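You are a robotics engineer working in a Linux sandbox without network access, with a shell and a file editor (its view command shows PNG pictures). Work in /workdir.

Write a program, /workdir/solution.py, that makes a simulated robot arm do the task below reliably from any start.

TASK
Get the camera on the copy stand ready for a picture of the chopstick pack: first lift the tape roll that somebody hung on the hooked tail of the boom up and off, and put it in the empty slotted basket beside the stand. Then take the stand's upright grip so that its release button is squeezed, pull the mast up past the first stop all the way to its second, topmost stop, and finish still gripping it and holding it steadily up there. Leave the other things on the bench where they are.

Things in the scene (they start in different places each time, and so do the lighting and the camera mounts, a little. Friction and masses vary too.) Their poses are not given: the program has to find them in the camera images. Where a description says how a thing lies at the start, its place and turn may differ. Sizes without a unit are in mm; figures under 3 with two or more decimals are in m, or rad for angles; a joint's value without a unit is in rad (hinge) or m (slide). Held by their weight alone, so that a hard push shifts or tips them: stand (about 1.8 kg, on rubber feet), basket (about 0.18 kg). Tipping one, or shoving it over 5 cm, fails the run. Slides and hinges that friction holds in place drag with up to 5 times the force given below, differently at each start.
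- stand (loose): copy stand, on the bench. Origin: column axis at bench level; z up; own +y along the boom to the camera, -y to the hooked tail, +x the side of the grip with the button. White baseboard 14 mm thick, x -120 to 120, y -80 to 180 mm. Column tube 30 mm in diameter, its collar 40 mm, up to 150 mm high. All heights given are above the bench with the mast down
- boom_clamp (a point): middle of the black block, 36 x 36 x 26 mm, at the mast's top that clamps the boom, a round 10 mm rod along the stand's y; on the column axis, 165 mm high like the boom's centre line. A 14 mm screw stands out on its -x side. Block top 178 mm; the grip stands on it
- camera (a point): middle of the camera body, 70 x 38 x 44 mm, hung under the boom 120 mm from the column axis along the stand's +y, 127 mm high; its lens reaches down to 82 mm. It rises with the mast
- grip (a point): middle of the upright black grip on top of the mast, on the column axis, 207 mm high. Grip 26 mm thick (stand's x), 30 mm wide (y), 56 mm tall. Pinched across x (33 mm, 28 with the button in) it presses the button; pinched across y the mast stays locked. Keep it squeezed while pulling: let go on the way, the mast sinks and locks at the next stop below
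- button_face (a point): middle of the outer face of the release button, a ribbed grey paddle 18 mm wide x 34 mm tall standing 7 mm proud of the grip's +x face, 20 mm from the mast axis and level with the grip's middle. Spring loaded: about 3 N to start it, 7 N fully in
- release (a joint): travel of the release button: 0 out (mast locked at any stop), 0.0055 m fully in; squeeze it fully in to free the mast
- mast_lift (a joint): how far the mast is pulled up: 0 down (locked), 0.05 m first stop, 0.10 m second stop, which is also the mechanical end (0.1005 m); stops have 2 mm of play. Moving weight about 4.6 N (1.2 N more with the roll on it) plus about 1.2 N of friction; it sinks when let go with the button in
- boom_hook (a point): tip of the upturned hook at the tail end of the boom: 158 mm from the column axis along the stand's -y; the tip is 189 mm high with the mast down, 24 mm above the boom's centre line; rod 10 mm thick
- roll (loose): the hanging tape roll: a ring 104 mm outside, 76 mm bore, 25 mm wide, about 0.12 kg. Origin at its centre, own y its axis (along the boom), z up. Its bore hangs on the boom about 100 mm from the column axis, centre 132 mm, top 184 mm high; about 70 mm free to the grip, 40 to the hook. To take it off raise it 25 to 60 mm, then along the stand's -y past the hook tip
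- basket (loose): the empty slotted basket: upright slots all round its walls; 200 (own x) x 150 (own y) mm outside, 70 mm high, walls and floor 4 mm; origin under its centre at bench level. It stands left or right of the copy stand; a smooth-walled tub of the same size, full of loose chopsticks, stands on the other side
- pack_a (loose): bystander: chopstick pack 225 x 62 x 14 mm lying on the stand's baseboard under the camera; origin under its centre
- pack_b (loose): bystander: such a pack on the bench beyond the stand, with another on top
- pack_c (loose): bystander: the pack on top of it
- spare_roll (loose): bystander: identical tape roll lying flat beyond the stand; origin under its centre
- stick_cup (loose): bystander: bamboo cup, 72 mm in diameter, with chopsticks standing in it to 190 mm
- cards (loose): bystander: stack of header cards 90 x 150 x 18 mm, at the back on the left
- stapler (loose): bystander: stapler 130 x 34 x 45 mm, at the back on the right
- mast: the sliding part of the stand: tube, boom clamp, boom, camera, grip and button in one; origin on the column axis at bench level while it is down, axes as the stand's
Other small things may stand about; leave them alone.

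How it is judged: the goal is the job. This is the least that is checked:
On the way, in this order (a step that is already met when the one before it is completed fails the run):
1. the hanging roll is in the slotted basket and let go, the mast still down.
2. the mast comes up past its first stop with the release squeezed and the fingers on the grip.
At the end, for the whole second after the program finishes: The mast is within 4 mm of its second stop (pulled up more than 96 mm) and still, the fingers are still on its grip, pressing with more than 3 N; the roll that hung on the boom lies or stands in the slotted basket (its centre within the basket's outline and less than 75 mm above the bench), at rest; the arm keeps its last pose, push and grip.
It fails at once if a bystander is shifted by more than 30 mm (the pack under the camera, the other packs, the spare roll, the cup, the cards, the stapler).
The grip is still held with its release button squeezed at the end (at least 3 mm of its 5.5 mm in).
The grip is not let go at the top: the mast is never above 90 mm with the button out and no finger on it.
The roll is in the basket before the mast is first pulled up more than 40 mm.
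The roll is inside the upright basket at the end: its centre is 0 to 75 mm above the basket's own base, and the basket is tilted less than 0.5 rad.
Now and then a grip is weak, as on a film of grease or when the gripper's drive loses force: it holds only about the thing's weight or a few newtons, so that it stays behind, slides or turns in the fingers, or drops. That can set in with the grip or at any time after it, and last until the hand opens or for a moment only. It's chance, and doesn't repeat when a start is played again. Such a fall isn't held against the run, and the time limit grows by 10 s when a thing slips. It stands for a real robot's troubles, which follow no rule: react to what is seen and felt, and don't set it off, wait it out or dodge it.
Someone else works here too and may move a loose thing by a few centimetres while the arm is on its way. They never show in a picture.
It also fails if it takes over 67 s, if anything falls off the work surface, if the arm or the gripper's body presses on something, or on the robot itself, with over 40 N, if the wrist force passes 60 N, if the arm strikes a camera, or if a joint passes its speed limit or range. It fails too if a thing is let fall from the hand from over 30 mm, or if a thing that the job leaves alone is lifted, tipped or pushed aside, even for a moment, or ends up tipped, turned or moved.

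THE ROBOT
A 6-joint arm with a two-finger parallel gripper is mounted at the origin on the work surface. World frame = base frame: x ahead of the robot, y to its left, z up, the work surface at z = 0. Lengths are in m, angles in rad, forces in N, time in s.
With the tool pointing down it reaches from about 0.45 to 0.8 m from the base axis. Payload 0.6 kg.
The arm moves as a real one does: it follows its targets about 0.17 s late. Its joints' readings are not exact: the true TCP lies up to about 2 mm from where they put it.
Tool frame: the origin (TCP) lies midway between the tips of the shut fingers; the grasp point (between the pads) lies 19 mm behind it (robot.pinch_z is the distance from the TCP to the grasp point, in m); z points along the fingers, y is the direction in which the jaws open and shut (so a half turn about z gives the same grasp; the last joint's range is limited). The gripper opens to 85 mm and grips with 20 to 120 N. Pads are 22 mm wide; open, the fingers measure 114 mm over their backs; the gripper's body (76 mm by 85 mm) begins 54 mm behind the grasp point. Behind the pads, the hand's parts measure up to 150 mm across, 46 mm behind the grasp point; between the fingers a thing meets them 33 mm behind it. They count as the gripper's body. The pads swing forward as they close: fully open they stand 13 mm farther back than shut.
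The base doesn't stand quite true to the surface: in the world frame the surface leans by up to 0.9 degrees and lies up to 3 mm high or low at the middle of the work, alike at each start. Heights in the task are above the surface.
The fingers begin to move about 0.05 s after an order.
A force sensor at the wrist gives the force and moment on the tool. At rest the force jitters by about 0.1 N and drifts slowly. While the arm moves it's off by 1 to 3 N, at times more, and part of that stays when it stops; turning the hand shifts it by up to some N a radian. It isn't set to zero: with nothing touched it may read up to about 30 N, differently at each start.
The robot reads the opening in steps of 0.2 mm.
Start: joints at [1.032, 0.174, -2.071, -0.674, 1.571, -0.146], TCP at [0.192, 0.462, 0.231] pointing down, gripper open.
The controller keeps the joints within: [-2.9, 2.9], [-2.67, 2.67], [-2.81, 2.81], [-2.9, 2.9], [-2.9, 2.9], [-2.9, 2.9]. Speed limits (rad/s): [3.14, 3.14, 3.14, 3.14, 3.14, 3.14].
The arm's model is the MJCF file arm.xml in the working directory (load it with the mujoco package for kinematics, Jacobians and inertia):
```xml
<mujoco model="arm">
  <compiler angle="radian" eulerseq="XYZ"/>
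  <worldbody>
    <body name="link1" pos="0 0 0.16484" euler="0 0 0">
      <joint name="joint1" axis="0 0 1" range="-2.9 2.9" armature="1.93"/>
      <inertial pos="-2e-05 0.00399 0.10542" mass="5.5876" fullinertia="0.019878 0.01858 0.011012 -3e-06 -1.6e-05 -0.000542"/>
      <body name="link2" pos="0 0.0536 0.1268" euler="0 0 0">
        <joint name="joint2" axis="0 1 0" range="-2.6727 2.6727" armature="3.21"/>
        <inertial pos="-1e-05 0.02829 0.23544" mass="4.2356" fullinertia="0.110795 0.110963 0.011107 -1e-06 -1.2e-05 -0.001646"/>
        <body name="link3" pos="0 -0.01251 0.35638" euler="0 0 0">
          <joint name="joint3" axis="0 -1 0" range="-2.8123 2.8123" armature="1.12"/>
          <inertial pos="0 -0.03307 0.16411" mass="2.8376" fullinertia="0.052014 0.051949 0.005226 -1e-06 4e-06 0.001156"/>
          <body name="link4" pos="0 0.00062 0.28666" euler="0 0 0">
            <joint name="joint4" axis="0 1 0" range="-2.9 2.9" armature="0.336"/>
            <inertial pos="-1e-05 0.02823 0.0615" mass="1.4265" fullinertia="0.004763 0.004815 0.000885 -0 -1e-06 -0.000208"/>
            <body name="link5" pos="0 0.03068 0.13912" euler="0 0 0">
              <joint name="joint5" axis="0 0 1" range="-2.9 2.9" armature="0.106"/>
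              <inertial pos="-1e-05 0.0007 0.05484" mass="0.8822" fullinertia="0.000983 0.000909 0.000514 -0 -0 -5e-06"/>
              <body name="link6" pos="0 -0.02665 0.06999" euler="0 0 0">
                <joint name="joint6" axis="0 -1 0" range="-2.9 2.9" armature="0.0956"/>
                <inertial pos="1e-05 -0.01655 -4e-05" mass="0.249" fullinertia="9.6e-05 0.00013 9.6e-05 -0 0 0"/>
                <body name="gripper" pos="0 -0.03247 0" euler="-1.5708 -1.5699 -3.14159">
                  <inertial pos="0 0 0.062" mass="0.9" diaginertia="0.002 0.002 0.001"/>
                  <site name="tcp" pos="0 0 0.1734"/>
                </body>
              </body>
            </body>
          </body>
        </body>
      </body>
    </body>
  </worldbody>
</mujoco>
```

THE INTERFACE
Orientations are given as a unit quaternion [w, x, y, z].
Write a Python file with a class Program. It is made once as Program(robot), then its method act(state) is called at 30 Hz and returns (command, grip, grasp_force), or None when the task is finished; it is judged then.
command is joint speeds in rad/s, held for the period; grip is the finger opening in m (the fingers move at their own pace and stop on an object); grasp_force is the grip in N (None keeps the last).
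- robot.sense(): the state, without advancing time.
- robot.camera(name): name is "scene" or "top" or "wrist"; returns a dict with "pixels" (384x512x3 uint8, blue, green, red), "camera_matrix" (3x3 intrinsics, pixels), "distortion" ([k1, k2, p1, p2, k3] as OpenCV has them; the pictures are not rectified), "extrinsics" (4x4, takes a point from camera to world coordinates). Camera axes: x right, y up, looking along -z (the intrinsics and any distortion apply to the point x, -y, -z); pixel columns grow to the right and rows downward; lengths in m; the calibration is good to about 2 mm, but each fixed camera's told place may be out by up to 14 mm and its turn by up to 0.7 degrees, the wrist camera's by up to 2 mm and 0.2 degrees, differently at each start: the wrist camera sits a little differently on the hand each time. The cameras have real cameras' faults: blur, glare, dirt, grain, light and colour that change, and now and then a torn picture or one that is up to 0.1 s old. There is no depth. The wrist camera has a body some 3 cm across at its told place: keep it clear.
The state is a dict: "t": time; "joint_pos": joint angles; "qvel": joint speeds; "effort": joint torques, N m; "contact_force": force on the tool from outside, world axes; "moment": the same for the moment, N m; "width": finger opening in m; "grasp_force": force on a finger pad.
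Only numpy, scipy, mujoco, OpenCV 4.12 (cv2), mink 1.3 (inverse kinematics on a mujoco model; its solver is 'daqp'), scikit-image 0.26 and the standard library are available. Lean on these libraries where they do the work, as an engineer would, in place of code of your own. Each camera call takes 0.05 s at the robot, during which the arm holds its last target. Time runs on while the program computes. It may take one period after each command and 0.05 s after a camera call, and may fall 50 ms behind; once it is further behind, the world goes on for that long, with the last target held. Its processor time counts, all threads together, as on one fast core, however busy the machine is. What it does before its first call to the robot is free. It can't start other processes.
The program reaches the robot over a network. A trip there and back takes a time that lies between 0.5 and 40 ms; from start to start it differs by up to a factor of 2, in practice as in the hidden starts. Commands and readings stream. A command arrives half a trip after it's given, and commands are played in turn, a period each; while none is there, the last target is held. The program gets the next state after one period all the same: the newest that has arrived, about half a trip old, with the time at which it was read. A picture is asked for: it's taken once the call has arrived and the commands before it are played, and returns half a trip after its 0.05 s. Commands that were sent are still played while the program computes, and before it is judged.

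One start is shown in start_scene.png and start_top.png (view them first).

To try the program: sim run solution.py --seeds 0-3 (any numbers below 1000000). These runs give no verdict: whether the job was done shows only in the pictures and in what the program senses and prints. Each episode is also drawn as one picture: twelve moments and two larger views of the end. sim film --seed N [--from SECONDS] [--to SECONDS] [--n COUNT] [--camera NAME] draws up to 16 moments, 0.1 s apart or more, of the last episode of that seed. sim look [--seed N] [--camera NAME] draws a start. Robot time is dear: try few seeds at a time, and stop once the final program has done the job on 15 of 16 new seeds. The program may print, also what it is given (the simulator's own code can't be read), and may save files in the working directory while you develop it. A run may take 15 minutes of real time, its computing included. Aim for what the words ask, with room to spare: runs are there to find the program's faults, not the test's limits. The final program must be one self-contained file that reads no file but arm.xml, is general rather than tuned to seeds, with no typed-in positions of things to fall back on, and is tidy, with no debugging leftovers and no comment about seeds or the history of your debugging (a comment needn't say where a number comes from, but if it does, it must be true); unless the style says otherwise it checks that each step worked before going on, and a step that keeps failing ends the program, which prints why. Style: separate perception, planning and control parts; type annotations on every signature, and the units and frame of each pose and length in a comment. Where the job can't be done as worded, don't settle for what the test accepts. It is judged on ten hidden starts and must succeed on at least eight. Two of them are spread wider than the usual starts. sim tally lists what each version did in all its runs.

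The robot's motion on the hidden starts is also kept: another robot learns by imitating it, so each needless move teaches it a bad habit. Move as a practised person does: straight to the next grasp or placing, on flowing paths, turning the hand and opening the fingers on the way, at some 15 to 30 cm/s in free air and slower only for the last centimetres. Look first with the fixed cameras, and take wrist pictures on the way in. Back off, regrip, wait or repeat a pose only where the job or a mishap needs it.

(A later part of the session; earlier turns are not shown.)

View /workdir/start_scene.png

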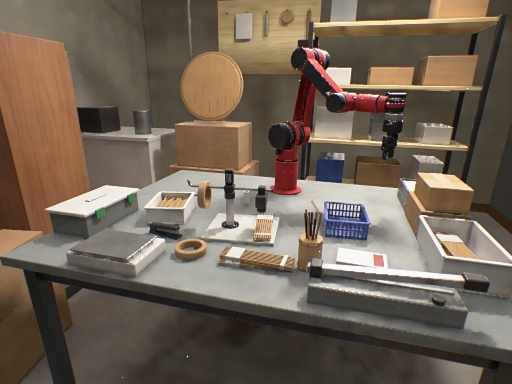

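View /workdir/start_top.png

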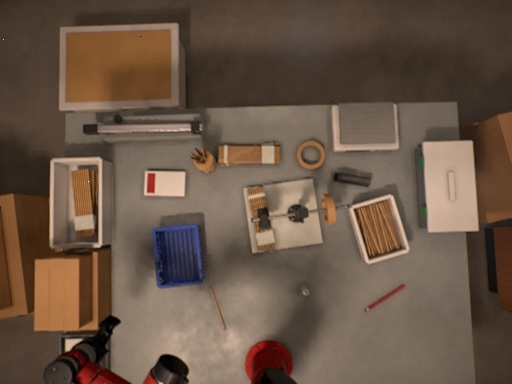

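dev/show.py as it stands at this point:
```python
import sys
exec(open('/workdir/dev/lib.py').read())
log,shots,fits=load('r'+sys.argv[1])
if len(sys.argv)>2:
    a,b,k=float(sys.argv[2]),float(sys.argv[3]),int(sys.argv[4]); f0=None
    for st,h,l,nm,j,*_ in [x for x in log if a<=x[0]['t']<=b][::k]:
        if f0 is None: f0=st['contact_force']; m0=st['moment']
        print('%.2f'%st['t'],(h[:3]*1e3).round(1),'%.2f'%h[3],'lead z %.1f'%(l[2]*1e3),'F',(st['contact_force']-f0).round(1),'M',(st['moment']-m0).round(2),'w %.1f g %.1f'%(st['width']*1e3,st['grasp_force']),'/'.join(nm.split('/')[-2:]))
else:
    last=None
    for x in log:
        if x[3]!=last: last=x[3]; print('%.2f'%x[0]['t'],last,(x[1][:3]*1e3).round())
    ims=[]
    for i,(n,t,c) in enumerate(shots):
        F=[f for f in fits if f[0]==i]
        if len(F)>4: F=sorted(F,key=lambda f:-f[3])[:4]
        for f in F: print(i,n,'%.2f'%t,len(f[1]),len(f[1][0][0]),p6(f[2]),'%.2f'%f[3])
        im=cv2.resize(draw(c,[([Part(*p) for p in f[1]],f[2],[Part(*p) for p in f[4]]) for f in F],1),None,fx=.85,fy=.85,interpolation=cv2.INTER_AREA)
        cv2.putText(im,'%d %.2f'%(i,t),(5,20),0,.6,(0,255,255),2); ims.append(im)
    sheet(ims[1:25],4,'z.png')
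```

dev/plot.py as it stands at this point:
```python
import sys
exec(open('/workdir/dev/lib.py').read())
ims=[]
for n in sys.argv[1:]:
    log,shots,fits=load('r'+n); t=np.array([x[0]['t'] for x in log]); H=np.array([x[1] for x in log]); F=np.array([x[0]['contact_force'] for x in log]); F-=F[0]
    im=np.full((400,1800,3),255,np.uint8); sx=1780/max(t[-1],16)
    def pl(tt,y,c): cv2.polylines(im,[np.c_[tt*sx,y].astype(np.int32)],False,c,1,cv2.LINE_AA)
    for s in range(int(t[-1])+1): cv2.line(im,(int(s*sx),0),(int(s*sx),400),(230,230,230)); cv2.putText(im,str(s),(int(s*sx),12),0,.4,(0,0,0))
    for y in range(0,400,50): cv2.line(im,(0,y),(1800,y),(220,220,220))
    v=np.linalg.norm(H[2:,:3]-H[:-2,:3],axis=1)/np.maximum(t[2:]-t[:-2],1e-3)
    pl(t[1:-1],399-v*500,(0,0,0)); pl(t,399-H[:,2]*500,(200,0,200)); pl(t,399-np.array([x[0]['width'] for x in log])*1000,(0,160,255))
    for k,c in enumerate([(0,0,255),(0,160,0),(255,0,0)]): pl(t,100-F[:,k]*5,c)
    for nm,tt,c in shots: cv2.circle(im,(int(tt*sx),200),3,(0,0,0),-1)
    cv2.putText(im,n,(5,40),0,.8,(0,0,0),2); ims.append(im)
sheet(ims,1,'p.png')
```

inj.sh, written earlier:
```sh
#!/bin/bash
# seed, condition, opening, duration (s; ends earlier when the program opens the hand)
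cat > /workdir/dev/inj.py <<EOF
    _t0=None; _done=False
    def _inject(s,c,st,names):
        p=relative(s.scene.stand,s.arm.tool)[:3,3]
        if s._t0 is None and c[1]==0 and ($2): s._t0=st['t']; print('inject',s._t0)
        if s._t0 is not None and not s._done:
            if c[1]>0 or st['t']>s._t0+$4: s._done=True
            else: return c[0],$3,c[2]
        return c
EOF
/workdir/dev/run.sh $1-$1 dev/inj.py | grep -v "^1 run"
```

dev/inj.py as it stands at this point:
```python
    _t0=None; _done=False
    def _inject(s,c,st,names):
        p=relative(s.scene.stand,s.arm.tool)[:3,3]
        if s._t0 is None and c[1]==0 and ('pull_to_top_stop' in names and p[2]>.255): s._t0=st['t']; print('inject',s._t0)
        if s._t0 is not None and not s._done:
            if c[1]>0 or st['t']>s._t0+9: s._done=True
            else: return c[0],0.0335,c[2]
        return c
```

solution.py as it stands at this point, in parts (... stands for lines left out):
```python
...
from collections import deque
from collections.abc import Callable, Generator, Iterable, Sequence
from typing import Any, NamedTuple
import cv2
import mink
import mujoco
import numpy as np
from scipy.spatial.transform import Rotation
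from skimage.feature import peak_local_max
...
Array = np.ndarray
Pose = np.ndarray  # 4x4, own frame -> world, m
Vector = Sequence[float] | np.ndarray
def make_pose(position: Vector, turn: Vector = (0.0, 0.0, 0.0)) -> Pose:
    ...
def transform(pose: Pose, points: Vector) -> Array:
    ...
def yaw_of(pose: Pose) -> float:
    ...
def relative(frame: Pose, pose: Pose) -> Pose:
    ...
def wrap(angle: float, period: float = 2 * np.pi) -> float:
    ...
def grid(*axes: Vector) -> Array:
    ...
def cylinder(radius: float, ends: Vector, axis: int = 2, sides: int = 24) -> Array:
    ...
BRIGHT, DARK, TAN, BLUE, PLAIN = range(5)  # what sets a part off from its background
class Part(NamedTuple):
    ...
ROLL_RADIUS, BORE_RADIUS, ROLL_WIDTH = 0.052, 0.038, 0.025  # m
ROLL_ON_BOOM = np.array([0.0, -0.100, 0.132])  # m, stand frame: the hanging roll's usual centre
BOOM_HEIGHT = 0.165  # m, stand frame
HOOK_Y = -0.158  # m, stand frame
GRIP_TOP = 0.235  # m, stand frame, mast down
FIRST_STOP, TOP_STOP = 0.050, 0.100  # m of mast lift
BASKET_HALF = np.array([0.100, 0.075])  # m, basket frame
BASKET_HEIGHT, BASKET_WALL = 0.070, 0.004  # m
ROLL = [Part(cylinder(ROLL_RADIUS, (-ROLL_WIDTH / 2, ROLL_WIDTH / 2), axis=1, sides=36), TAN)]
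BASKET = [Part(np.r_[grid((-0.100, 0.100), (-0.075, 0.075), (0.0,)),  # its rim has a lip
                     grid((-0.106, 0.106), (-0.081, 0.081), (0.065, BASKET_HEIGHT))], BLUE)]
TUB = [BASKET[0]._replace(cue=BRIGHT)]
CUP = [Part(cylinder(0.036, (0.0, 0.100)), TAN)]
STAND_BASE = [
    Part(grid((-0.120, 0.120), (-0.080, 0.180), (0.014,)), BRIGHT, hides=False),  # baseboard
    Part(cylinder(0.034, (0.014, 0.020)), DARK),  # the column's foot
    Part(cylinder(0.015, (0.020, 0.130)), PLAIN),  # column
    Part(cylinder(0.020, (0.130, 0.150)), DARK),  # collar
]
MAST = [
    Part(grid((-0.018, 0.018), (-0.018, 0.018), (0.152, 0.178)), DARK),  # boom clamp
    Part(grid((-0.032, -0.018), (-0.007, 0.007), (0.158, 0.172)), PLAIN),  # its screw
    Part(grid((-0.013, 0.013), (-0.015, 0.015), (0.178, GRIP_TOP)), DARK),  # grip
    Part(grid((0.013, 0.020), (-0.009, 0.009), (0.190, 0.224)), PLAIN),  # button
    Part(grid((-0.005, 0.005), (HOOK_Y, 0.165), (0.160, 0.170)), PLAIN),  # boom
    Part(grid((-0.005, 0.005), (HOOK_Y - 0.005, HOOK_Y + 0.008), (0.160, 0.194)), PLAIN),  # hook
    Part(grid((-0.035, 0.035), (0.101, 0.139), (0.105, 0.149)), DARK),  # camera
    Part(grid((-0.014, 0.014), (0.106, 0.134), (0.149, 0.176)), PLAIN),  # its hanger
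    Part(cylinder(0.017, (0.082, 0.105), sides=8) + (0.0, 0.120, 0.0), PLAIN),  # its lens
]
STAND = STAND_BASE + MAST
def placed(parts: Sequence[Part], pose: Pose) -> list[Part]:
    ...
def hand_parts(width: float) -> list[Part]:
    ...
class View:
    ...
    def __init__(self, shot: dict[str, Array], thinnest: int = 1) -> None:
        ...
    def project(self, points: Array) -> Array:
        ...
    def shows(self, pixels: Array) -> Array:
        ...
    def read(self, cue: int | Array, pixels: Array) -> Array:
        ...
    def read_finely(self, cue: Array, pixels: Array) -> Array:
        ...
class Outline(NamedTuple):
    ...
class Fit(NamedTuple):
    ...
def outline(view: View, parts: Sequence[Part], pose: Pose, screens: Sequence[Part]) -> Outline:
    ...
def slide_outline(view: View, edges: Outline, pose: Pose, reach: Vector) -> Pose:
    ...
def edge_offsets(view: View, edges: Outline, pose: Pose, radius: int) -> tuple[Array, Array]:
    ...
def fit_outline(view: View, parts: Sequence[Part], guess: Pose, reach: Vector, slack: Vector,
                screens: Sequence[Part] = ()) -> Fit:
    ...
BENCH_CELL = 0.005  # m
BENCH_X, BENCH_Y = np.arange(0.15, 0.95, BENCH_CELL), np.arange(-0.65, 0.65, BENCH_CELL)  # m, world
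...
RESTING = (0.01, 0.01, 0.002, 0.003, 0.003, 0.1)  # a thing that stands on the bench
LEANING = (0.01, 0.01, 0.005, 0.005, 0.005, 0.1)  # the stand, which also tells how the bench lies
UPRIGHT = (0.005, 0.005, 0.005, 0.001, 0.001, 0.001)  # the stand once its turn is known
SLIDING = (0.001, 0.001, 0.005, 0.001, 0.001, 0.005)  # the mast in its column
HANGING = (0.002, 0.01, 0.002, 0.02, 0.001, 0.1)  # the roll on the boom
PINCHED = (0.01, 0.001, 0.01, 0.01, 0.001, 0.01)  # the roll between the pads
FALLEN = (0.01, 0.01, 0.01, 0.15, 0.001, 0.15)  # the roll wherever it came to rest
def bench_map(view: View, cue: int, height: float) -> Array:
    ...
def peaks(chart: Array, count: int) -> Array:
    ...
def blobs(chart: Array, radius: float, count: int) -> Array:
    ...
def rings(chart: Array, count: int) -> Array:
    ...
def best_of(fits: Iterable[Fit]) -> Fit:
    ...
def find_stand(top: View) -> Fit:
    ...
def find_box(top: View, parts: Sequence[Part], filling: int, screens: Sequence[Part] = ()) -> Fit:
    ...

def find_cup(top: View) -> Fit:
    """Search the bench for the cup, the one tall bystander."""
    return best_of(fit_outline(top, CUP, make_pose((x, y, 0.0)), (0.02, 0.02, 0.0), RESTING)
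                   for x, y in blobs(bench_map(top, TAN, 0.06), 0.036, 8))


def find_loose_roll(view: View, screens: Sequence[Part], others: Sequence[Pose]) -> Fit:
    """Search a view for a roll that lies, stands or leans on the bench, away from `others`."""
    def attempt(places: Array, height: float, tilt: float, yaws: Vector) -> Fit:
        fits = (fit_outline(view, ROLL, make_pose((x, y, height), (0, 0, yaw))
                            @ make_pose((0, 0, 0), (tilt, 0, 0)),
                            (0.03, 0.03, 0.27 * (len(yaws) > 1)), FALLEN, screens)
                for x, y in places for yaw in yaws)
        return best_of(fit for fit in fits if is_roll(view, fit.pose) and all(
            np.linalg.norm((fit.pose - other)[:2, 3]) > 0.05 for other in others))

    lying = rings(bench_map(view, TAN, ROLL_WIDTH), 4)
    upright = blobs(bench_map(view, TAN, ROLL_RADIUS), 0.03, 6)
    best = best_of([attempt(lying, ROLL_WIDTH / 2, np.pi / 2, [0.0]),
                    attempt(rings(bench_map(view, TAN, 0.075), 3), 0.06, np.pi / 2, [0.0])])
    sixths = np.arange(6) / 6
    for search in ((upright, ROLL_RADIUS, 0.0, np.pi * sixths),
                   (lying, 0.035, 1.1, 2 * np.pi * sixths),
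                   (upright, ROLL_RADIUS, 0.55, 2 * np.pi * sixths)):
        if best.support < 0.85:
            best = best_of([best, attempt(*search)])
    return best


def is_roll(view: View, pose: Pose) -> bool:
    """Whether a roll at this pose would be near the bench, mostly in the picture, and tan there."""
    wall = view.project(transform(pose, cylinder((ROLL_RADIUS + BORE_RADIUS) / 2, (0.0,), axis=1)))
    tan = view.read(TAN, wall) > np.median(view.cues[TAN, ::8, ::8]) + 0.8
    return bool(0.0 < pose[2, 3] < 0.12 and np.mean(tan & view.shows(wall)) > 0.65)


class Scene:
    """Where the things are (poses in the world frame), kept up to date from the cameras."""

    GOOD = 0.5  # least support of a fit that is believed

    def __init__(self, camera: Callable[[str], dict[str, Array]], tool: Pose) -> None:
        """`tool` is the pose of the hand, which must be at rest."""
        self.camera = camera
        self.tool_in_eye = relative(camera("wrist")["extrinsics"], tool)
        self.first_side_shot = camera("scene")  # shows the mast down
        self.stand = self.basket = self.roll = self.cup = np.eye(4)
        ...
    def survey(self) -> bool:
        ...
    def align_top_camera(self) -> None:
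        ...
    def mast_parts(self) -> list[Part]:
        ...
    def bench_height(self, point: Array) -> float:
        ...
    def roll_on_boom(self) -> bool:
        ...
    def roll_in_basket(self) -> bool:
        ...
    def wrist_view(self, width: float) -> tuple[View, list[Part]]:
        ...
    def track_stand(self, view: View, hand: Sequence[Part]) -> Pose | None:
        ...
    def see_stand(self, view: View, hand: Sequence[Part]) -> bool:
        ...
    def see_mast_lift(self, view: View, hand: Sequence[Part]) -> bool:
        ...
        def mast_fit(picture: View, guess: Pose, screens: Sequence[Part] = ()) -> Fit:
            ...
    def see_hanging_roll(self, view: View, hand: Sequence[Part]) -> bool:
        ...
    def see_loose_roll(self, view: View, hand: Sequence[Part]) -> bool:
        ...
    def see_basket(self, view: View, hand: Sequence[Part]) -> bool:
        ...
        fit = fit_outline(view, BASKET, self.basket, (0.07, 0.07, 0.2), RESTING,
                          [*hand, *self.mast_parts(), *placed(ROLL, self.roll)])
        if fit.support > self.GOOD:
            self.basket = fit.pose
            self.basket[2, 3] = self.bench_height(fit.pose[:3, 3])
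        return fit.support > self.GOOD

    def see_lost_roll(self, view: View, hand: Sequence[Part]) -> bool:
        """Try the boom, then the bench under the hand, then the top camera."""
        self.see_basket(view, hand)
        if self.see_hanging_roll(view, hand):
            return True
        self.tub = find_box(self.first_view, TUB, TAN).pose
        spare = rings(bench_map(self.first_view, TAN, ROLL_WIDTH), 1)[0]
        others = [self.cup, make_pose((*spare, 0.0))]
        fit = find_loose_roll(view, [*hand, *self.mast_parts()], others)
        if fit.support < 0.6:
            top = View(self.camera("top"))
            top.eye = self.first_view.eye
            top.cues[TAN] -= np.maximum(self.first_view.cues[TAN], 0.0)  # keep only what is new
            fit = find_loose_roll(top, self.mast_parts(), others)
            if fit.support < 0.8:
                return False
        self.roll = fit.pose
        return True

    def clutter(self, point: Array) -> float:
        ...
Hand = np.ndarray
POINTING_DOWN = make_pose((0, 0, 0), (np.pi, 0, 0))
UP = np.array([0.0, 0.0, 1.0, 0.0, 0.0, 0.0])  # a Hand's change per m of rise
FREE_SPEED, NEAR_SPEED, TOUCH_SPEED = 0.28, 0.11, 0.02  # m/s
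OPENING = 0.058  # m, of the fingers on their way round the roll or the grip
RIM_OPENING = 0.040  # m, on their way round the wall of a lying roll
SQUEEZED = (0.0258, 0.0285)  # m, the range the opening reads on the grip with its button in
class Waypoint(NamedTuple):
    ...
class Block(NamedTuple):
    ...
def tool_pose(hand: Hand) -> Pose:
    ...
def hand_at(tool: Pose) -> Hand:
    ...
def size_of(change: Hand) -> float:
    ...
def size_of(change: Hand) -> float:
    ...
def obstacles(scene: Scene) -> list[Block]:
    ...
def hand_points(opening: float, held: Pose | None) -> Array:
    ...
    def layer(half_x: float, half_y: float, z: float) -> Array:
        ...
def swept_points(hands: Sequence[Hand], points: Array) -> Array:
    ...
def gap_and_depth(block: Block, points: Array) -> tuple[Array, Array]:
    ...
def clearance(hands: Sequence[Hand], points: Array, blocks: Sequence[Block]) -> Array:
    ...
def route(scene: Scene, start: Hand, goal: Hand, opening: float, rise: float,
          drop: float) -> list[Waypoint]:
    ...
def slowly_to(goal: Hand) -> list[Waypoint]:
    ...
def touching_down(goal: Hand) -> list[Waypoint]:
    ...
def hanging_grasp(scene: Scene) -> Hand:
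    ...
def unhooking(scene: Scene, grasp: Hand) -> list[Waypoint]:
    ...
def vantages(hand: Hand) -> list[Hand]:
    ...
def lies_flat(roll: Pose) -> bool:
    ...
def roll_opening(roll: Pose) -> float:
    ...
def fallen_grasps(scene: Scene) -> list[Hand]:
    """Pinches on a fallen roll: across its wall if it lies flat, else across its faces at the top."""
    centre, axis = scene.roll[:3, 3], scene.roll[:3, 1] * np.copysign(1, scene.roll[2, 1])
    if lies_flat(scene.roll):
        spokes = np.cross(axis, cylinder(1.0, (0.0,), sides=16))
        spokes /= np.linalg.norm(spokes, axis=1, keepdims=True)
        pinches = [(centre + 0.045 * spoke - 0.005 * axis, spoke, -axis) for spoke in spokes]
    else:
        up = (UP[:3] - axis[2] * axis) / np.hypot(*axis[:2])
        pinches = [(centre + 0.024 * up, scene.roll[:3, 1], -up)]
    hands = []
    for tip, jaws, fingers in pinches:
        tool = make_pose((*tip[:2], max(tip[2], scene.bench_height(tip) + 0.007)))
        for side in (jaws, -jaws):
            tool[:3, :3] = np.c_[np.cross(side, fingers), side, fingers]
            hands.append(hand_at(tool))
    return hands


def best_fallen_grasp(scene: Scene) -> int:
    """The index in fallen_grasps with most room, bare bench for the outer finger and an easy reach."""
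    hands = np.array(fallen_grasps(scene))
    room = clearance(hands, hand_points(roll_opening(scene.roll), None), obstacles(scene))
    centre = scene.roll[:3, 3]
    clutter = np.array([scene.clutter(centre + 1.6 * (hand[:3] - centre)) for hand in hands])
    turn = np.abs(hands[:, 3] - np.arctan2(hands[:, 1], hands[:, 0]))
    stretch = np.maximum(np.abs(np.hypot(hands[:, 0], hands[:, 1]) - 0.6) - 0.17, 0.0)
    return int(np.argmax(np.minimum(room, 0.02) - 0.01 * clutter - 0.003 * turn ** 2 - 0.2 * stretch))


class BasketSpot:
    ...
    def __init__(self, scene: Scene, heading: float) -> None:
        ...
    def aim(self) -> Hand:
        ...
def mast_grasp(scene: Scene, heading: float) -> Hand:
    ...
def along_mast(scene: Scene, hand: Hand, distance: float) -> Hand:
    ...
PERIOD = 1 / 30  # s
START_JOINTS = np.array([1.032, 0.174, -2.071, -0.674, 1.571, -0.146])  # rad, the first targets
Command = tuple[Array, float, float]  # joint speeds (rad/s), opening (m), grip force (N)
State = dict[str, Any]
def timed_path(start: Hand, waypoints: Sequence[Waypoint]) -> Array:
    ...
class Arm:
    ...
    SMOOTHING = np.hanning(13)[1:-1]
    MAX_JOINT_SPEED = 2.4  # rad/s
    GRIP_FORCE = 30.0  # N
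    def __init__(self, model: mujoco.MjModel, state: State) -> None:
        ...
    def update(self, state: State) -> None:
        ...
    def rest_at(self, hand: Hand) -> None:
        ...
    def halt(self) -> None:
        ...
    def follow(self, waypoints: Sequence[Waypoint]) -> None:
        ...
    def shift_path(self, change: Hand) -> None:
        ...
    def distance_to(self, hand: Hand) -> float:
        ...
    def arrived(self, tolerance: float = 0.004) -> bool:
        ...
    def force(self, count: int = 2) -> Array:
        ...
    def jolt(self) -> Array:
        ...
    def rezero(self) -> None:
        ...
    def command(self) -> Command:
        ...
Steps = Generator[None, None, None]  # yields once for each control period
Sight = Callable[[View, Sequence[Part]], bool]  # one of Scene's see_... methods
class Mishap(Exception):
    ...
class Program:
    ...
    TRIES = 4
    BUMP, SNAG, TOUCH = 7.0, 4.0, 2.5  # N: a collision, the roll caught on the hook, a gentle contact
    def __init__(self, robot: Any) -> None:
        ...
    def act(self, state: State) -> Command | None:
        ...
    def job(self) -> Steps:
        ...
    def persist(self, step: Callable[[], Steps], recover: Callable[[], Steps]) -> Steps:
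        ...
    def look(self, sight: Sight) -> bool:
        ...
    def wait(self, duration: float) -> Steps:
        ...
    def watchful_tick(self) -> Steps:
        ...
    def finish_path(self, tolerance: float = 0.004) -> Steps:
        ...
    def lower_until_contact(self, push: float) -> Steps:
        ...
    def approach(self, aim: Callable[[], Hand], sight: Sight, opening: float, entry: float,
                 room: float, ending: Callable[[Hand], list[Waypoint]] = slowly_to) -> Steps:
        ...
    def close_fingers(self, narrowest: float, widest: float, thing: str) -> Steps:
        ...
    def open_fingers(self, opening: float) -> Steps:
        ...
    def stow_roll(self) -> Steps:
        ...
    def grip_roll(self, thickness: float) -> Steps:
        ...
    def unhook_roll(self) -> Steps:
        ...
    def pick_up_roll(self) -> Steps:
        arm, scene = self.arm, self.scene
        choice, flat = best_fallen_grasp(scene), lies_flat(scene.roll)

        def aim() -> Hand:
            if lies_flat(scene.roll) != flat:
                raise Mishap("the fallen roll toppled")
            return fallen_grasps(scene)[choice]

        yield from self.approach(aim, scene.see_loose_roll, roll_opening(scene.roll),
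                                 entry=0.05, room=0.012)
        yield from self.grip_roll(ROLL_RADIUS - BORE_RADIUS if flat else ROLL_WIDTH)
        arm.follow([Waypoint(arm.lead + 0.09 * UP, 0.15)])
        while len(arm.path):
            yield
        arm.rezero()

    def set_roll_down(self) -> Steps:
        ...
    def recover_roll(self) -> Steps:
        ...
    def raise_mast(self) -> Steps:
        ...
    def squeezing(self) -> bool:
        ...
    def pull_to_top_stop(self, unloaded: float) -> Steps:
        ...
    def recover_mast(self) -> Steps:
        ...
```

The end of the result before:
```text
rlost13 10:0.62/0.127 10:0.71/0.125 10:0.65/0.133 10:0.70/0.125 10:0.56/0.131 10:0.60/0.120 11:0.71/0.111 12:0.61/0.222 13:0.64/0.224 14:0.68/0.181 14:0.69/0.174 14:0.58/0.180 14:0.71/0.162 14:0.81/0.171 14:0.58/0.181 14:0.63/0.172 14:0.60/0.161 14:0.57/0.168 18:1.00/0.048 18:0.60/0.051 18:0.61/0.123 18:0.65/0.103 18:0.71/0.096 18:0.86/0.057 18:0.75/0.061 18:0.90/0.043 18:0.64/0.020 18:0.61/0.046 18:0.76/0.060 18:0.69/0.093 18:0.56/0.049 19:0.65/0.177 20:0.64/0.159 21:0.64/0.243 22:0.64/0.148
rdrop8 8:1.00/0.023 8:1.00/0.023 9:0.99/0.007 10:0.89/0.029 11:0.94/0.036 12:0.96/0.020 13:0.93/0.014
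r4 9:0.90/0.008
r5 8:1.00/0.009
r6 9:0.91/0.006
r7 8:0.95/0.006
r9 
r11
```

```bash
cd /workdir; python - <<'E'
s=open('src/b_percep.py').read()
a=s.index("def is_roll"); b=s.index("class Scene")
s=s[:a]+s[b:]
s=s.replace("def find_loose_roll",'''def is_roll(view: View, pose: Pose) -> bool:
    """Whether a roll at this pose is near the bench and shows a smooth tan wall, unlike chopsticks."""
    wall = transform(pose, cylinder((ROLL_RADIUS + BORE_RADIUS) / 2, (0.0,), axis=1))
    pixels = view.project(wall)
    tan = (view.read(TAN, pixels) > 0.8) & view.shows(pixels)
    if not 0.0 < pose[2, 3] < 0.12 or tan.mean() < 0.65:
        return False
    spread = (-0.0025, 0.0, 0.0025)  # m
    patches = view.read(BRIGHT, view.project(wall[tan, None] + grid(spread, spread, (0.0,))))
    return bool(np.quantile(patches.std(axis=1) / patches.mean(axis=1), 0.3) < 0.06)


def find_loose_roll''')
s=s.replace("    def see_lost_roll",'''    def see_stowed_roll(self, view: View, hand: Sequence[Part]) -> bool:
        self.see_basket(view, hand)
        return self.see_loose_roll(view, hand) and self.roll_in_basket()

    def see_lost_roll''').replace("if fit.support < 0.6:","if fit.support < 0.65:")
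open('src/b_percep.py','w').write(s)
s=open('src/c_plan.py').read()
s=s.replace("def best_fallen_grasp(scene: Scene) -> int:","def best_fallen_grasp(scene: Scene) -> int | None:")
s=s.replace("    return int(np.argmax(np.minimum(room, 0.02) - 0.01 * clutter - 0.003 * turn ** 2 - 0.2 * stretch))","""    merit = np.minimum(room, 0.02) - 0.01 * clutter - 0.003 * turn ** 2 - 0.2 * stretch
    feasible = (room > 0.001) & (stretch < 0.12) & (turn < 2.6)
    return int(np.argmax(np.where(feasible, merit, -np.inf))) if feasible.any() else None""")
open('src/c_plan.py','w').write(s)
s=open('src/e_task.py').read()
s=s.replace("lies_flat(scene.roll)\n\n        def aim","""lies_flat(scene.roll)
        if choice is None:
            raise Mishap("the roll lies where the hand cannot get at it")

        def aim""")
open('src/e_task.py','w').write(s)
E
cat src/*.py > solution.py; python -m pyflakes solution.py 2>&1 | head; 
dev/inj.sh 11 "'pull_to_top_stop' in names and p[2]>.255" 0.0335 9
dev/inj.sh 0 "'set_roll_down' in names and p[1]<-0.19" 0.035 0.25; python dev/show.py 0; python dev/plot.py 11 0 9
```

View /workdir/pics/z.png

View /workdir/pics/p.png

```text
seed 11: ran (17.92 s)
  peaks (forces smoothed over 0.04 s; joint_speed as a share of its limit): {'wrist_N': 25.85, 'joint_speed': 0.46}
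  printed:
    inject 11.375
    At 11.5 s the fingers lost their squeeze on the button; trying again.
    Done: the roll is in the basket and the mast is held at its top stop.
seed 11 drawn, picture: /workdir/pics/film_30_11.png
seed 0: ran (22.13 s, 0.34 s of it while the program computed)
  peaks (forces smoothed over 0.04 s; joint_speed as a share of its limit): {'wrist_N': 14.73, 'joint_speed': 0.42}
  printed:
    inject 5.75
    At 6.3 s the roll slipped out of the fingers; trying again.
    Done: the roll is in the basket and the mast is held at its top stop.
seed 0 drawn, picture: /workdir/pics/film_31_0.png
0.12 persist/stow_roll/unhook_roll/approach/watchful_tick [189. 457. 226.]
3.28 persist/stow_roll/unhook_roll/grip_roll/finish_path/watchful_tick [ 538. -170.  217.]
3.85 persist/stow_roll/unhook_roll/grip_roll/close_fingers [ 540. -184.  155.]
4.22 persist/stow_roll/unhook_roll/watchful_tick [ 541. -185.  148.]
5.45 persist/stow_roll/set_roll_down/approach/watchful_tick [ 505. -234.  189.]
6.28 persist/recover_roll/open_fingers [ 477. -234.  298.]
6.62 persist/recover_roll/wait [ 476. -232.  298.]
7.12 persist/recover_roll/finish_path/watchful_tick [ 477. -234.  298.]
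7.62 persist/stow_roll/pick_up_roll/approach/watchful_tick [ 478. -234.  317.]
9.12 persist/stow_roll/pick_up_roll/grip_roll/finish_path/watchful_tick [ 412. -218.  149.]
9.82 persist/stow_roll/pick_up_roll/grip_roll/close_fingers [ 408. -217.   77.]
10.19 persist/stow_roll/pick_up_roll [ 406. -215.   72.]
10.82 persist/stow_roll/set_roll_down/approach/watchful_tick [ 404. -213.  113.]
13.32 persist/stow_roll/set_roll_down/watchful_tick [420. 359. 187.]
14.06 persist/stow_roll/set_roll_down/lower_until_contact [418. 376.  93.]
14.66 persist/stow_roll/set_roll_down/open_fingers [421. 377.  80.]
14.82 persist/stow_roll/set_roll_down/watchful_tick [421. 376.  79.]
15.39 persist/raise_mast/approach/watchful_tick [424. 370. 141.]
17.56 persist/raise_mast/finish_path/watchful_tick [ 615. -114.  261.]
18.23 persist/raise_mast/close_fingers [ 619. -128.  196.]
18.59 persist/raise_mast/pull_to_top_stop [ 620. -129.  196.]
20.62  [ 619. -130.  297.]
2 top 0.12 1 72 [ 569.6 -201.3  131.2    0.3    0.3  -36.8] 1.00
2 top 0.12 13 4 [ 627.5 -123.1   -0.7    0.    -0.   -36.6] 0.95
2 top 0.12 1 12 [436.8 379.    1.4   0.    0.   -3.9] 0.94
2 top 0.12 1 48 [650.2 180.6  -0.1  -0.   -0.   -0. ] 0.67
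5 wrist 3.28 13 4 [ 620.9 -122.    -0.2   -0.1   -0.6  -36.4] 0.72
5 wrist 3.28 1 72 [ 563.5 -200.9  128.    -0.1   -0.6  -36. ] 0.88
6 wrist 4.82 1 72 [ 562.1 -202.7  158.5    0.1   -0.4  -35.9] 0.91
7 wrist 7.62 1 72 [ 397.  -207.5   44.3   -0.5   -0.7  144.6] 1.00
7 wrist 7.62 1 72 [ 396.5 -207.5   42.9   -0.6   -0.7  144.5] 1.00
7 wrist 7.62 1 12 [ 484.1 -431.7   -0.6   -0.     0.    -8.5] 0.93
7 wrist 7.62 13 4 [ 621.3 -121.8    0.6    0.    -0.7  -36.3] 0.89
8 wrist 8.62 1 72 [ 407.4 -215.5   41.7   -0.6   -0.9  144.3] 1.00
9 wrist 9.12 1 72 [ 405.8 -213.9   46.7   -0.6   -0.8  144.2] 0.94
10 wrist 12.62 1 72 [424.6 192.7 164.1   0.4  -0.  144.4] 0.88
10 wrist 12.62 1 12 [424.9 378.3   1.5   0.    0.   -3.7] 0.93
11 wrist 13.32 1 72 [422.5 359.9 159.9   0.4   0.1 144.4] 0.79
11 wrist 13.32 1 72 [422.4 359.8 158.9   0.3  -0.1 144.5] 0.78
11 wrist 13.32 1 72 [421.9 359.7 155.9   0.2  -0.3 144.3] 0.74
11 wrist 13.32 1 12 [423.6 374.7   1.7   0.    0.   -3.9] 0.74
12 wrist 15.39 1 12 [424.9 375.    1.1  -0.1   0.   -3.9] 0.79
12 wrist 15.39 1 72 [422.1 376.4  53.3  -0.5  -0.9 143.6] 0.84
13 wrist 16.86 13 4 [ 618.7 -123.9   -1.     0.4   -0.4  -36.1] 0.74
14 wrist 17.56 13 4 [ 619.  -124.4   -1.3   -0.    -1.   -36.2] 0.80
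```

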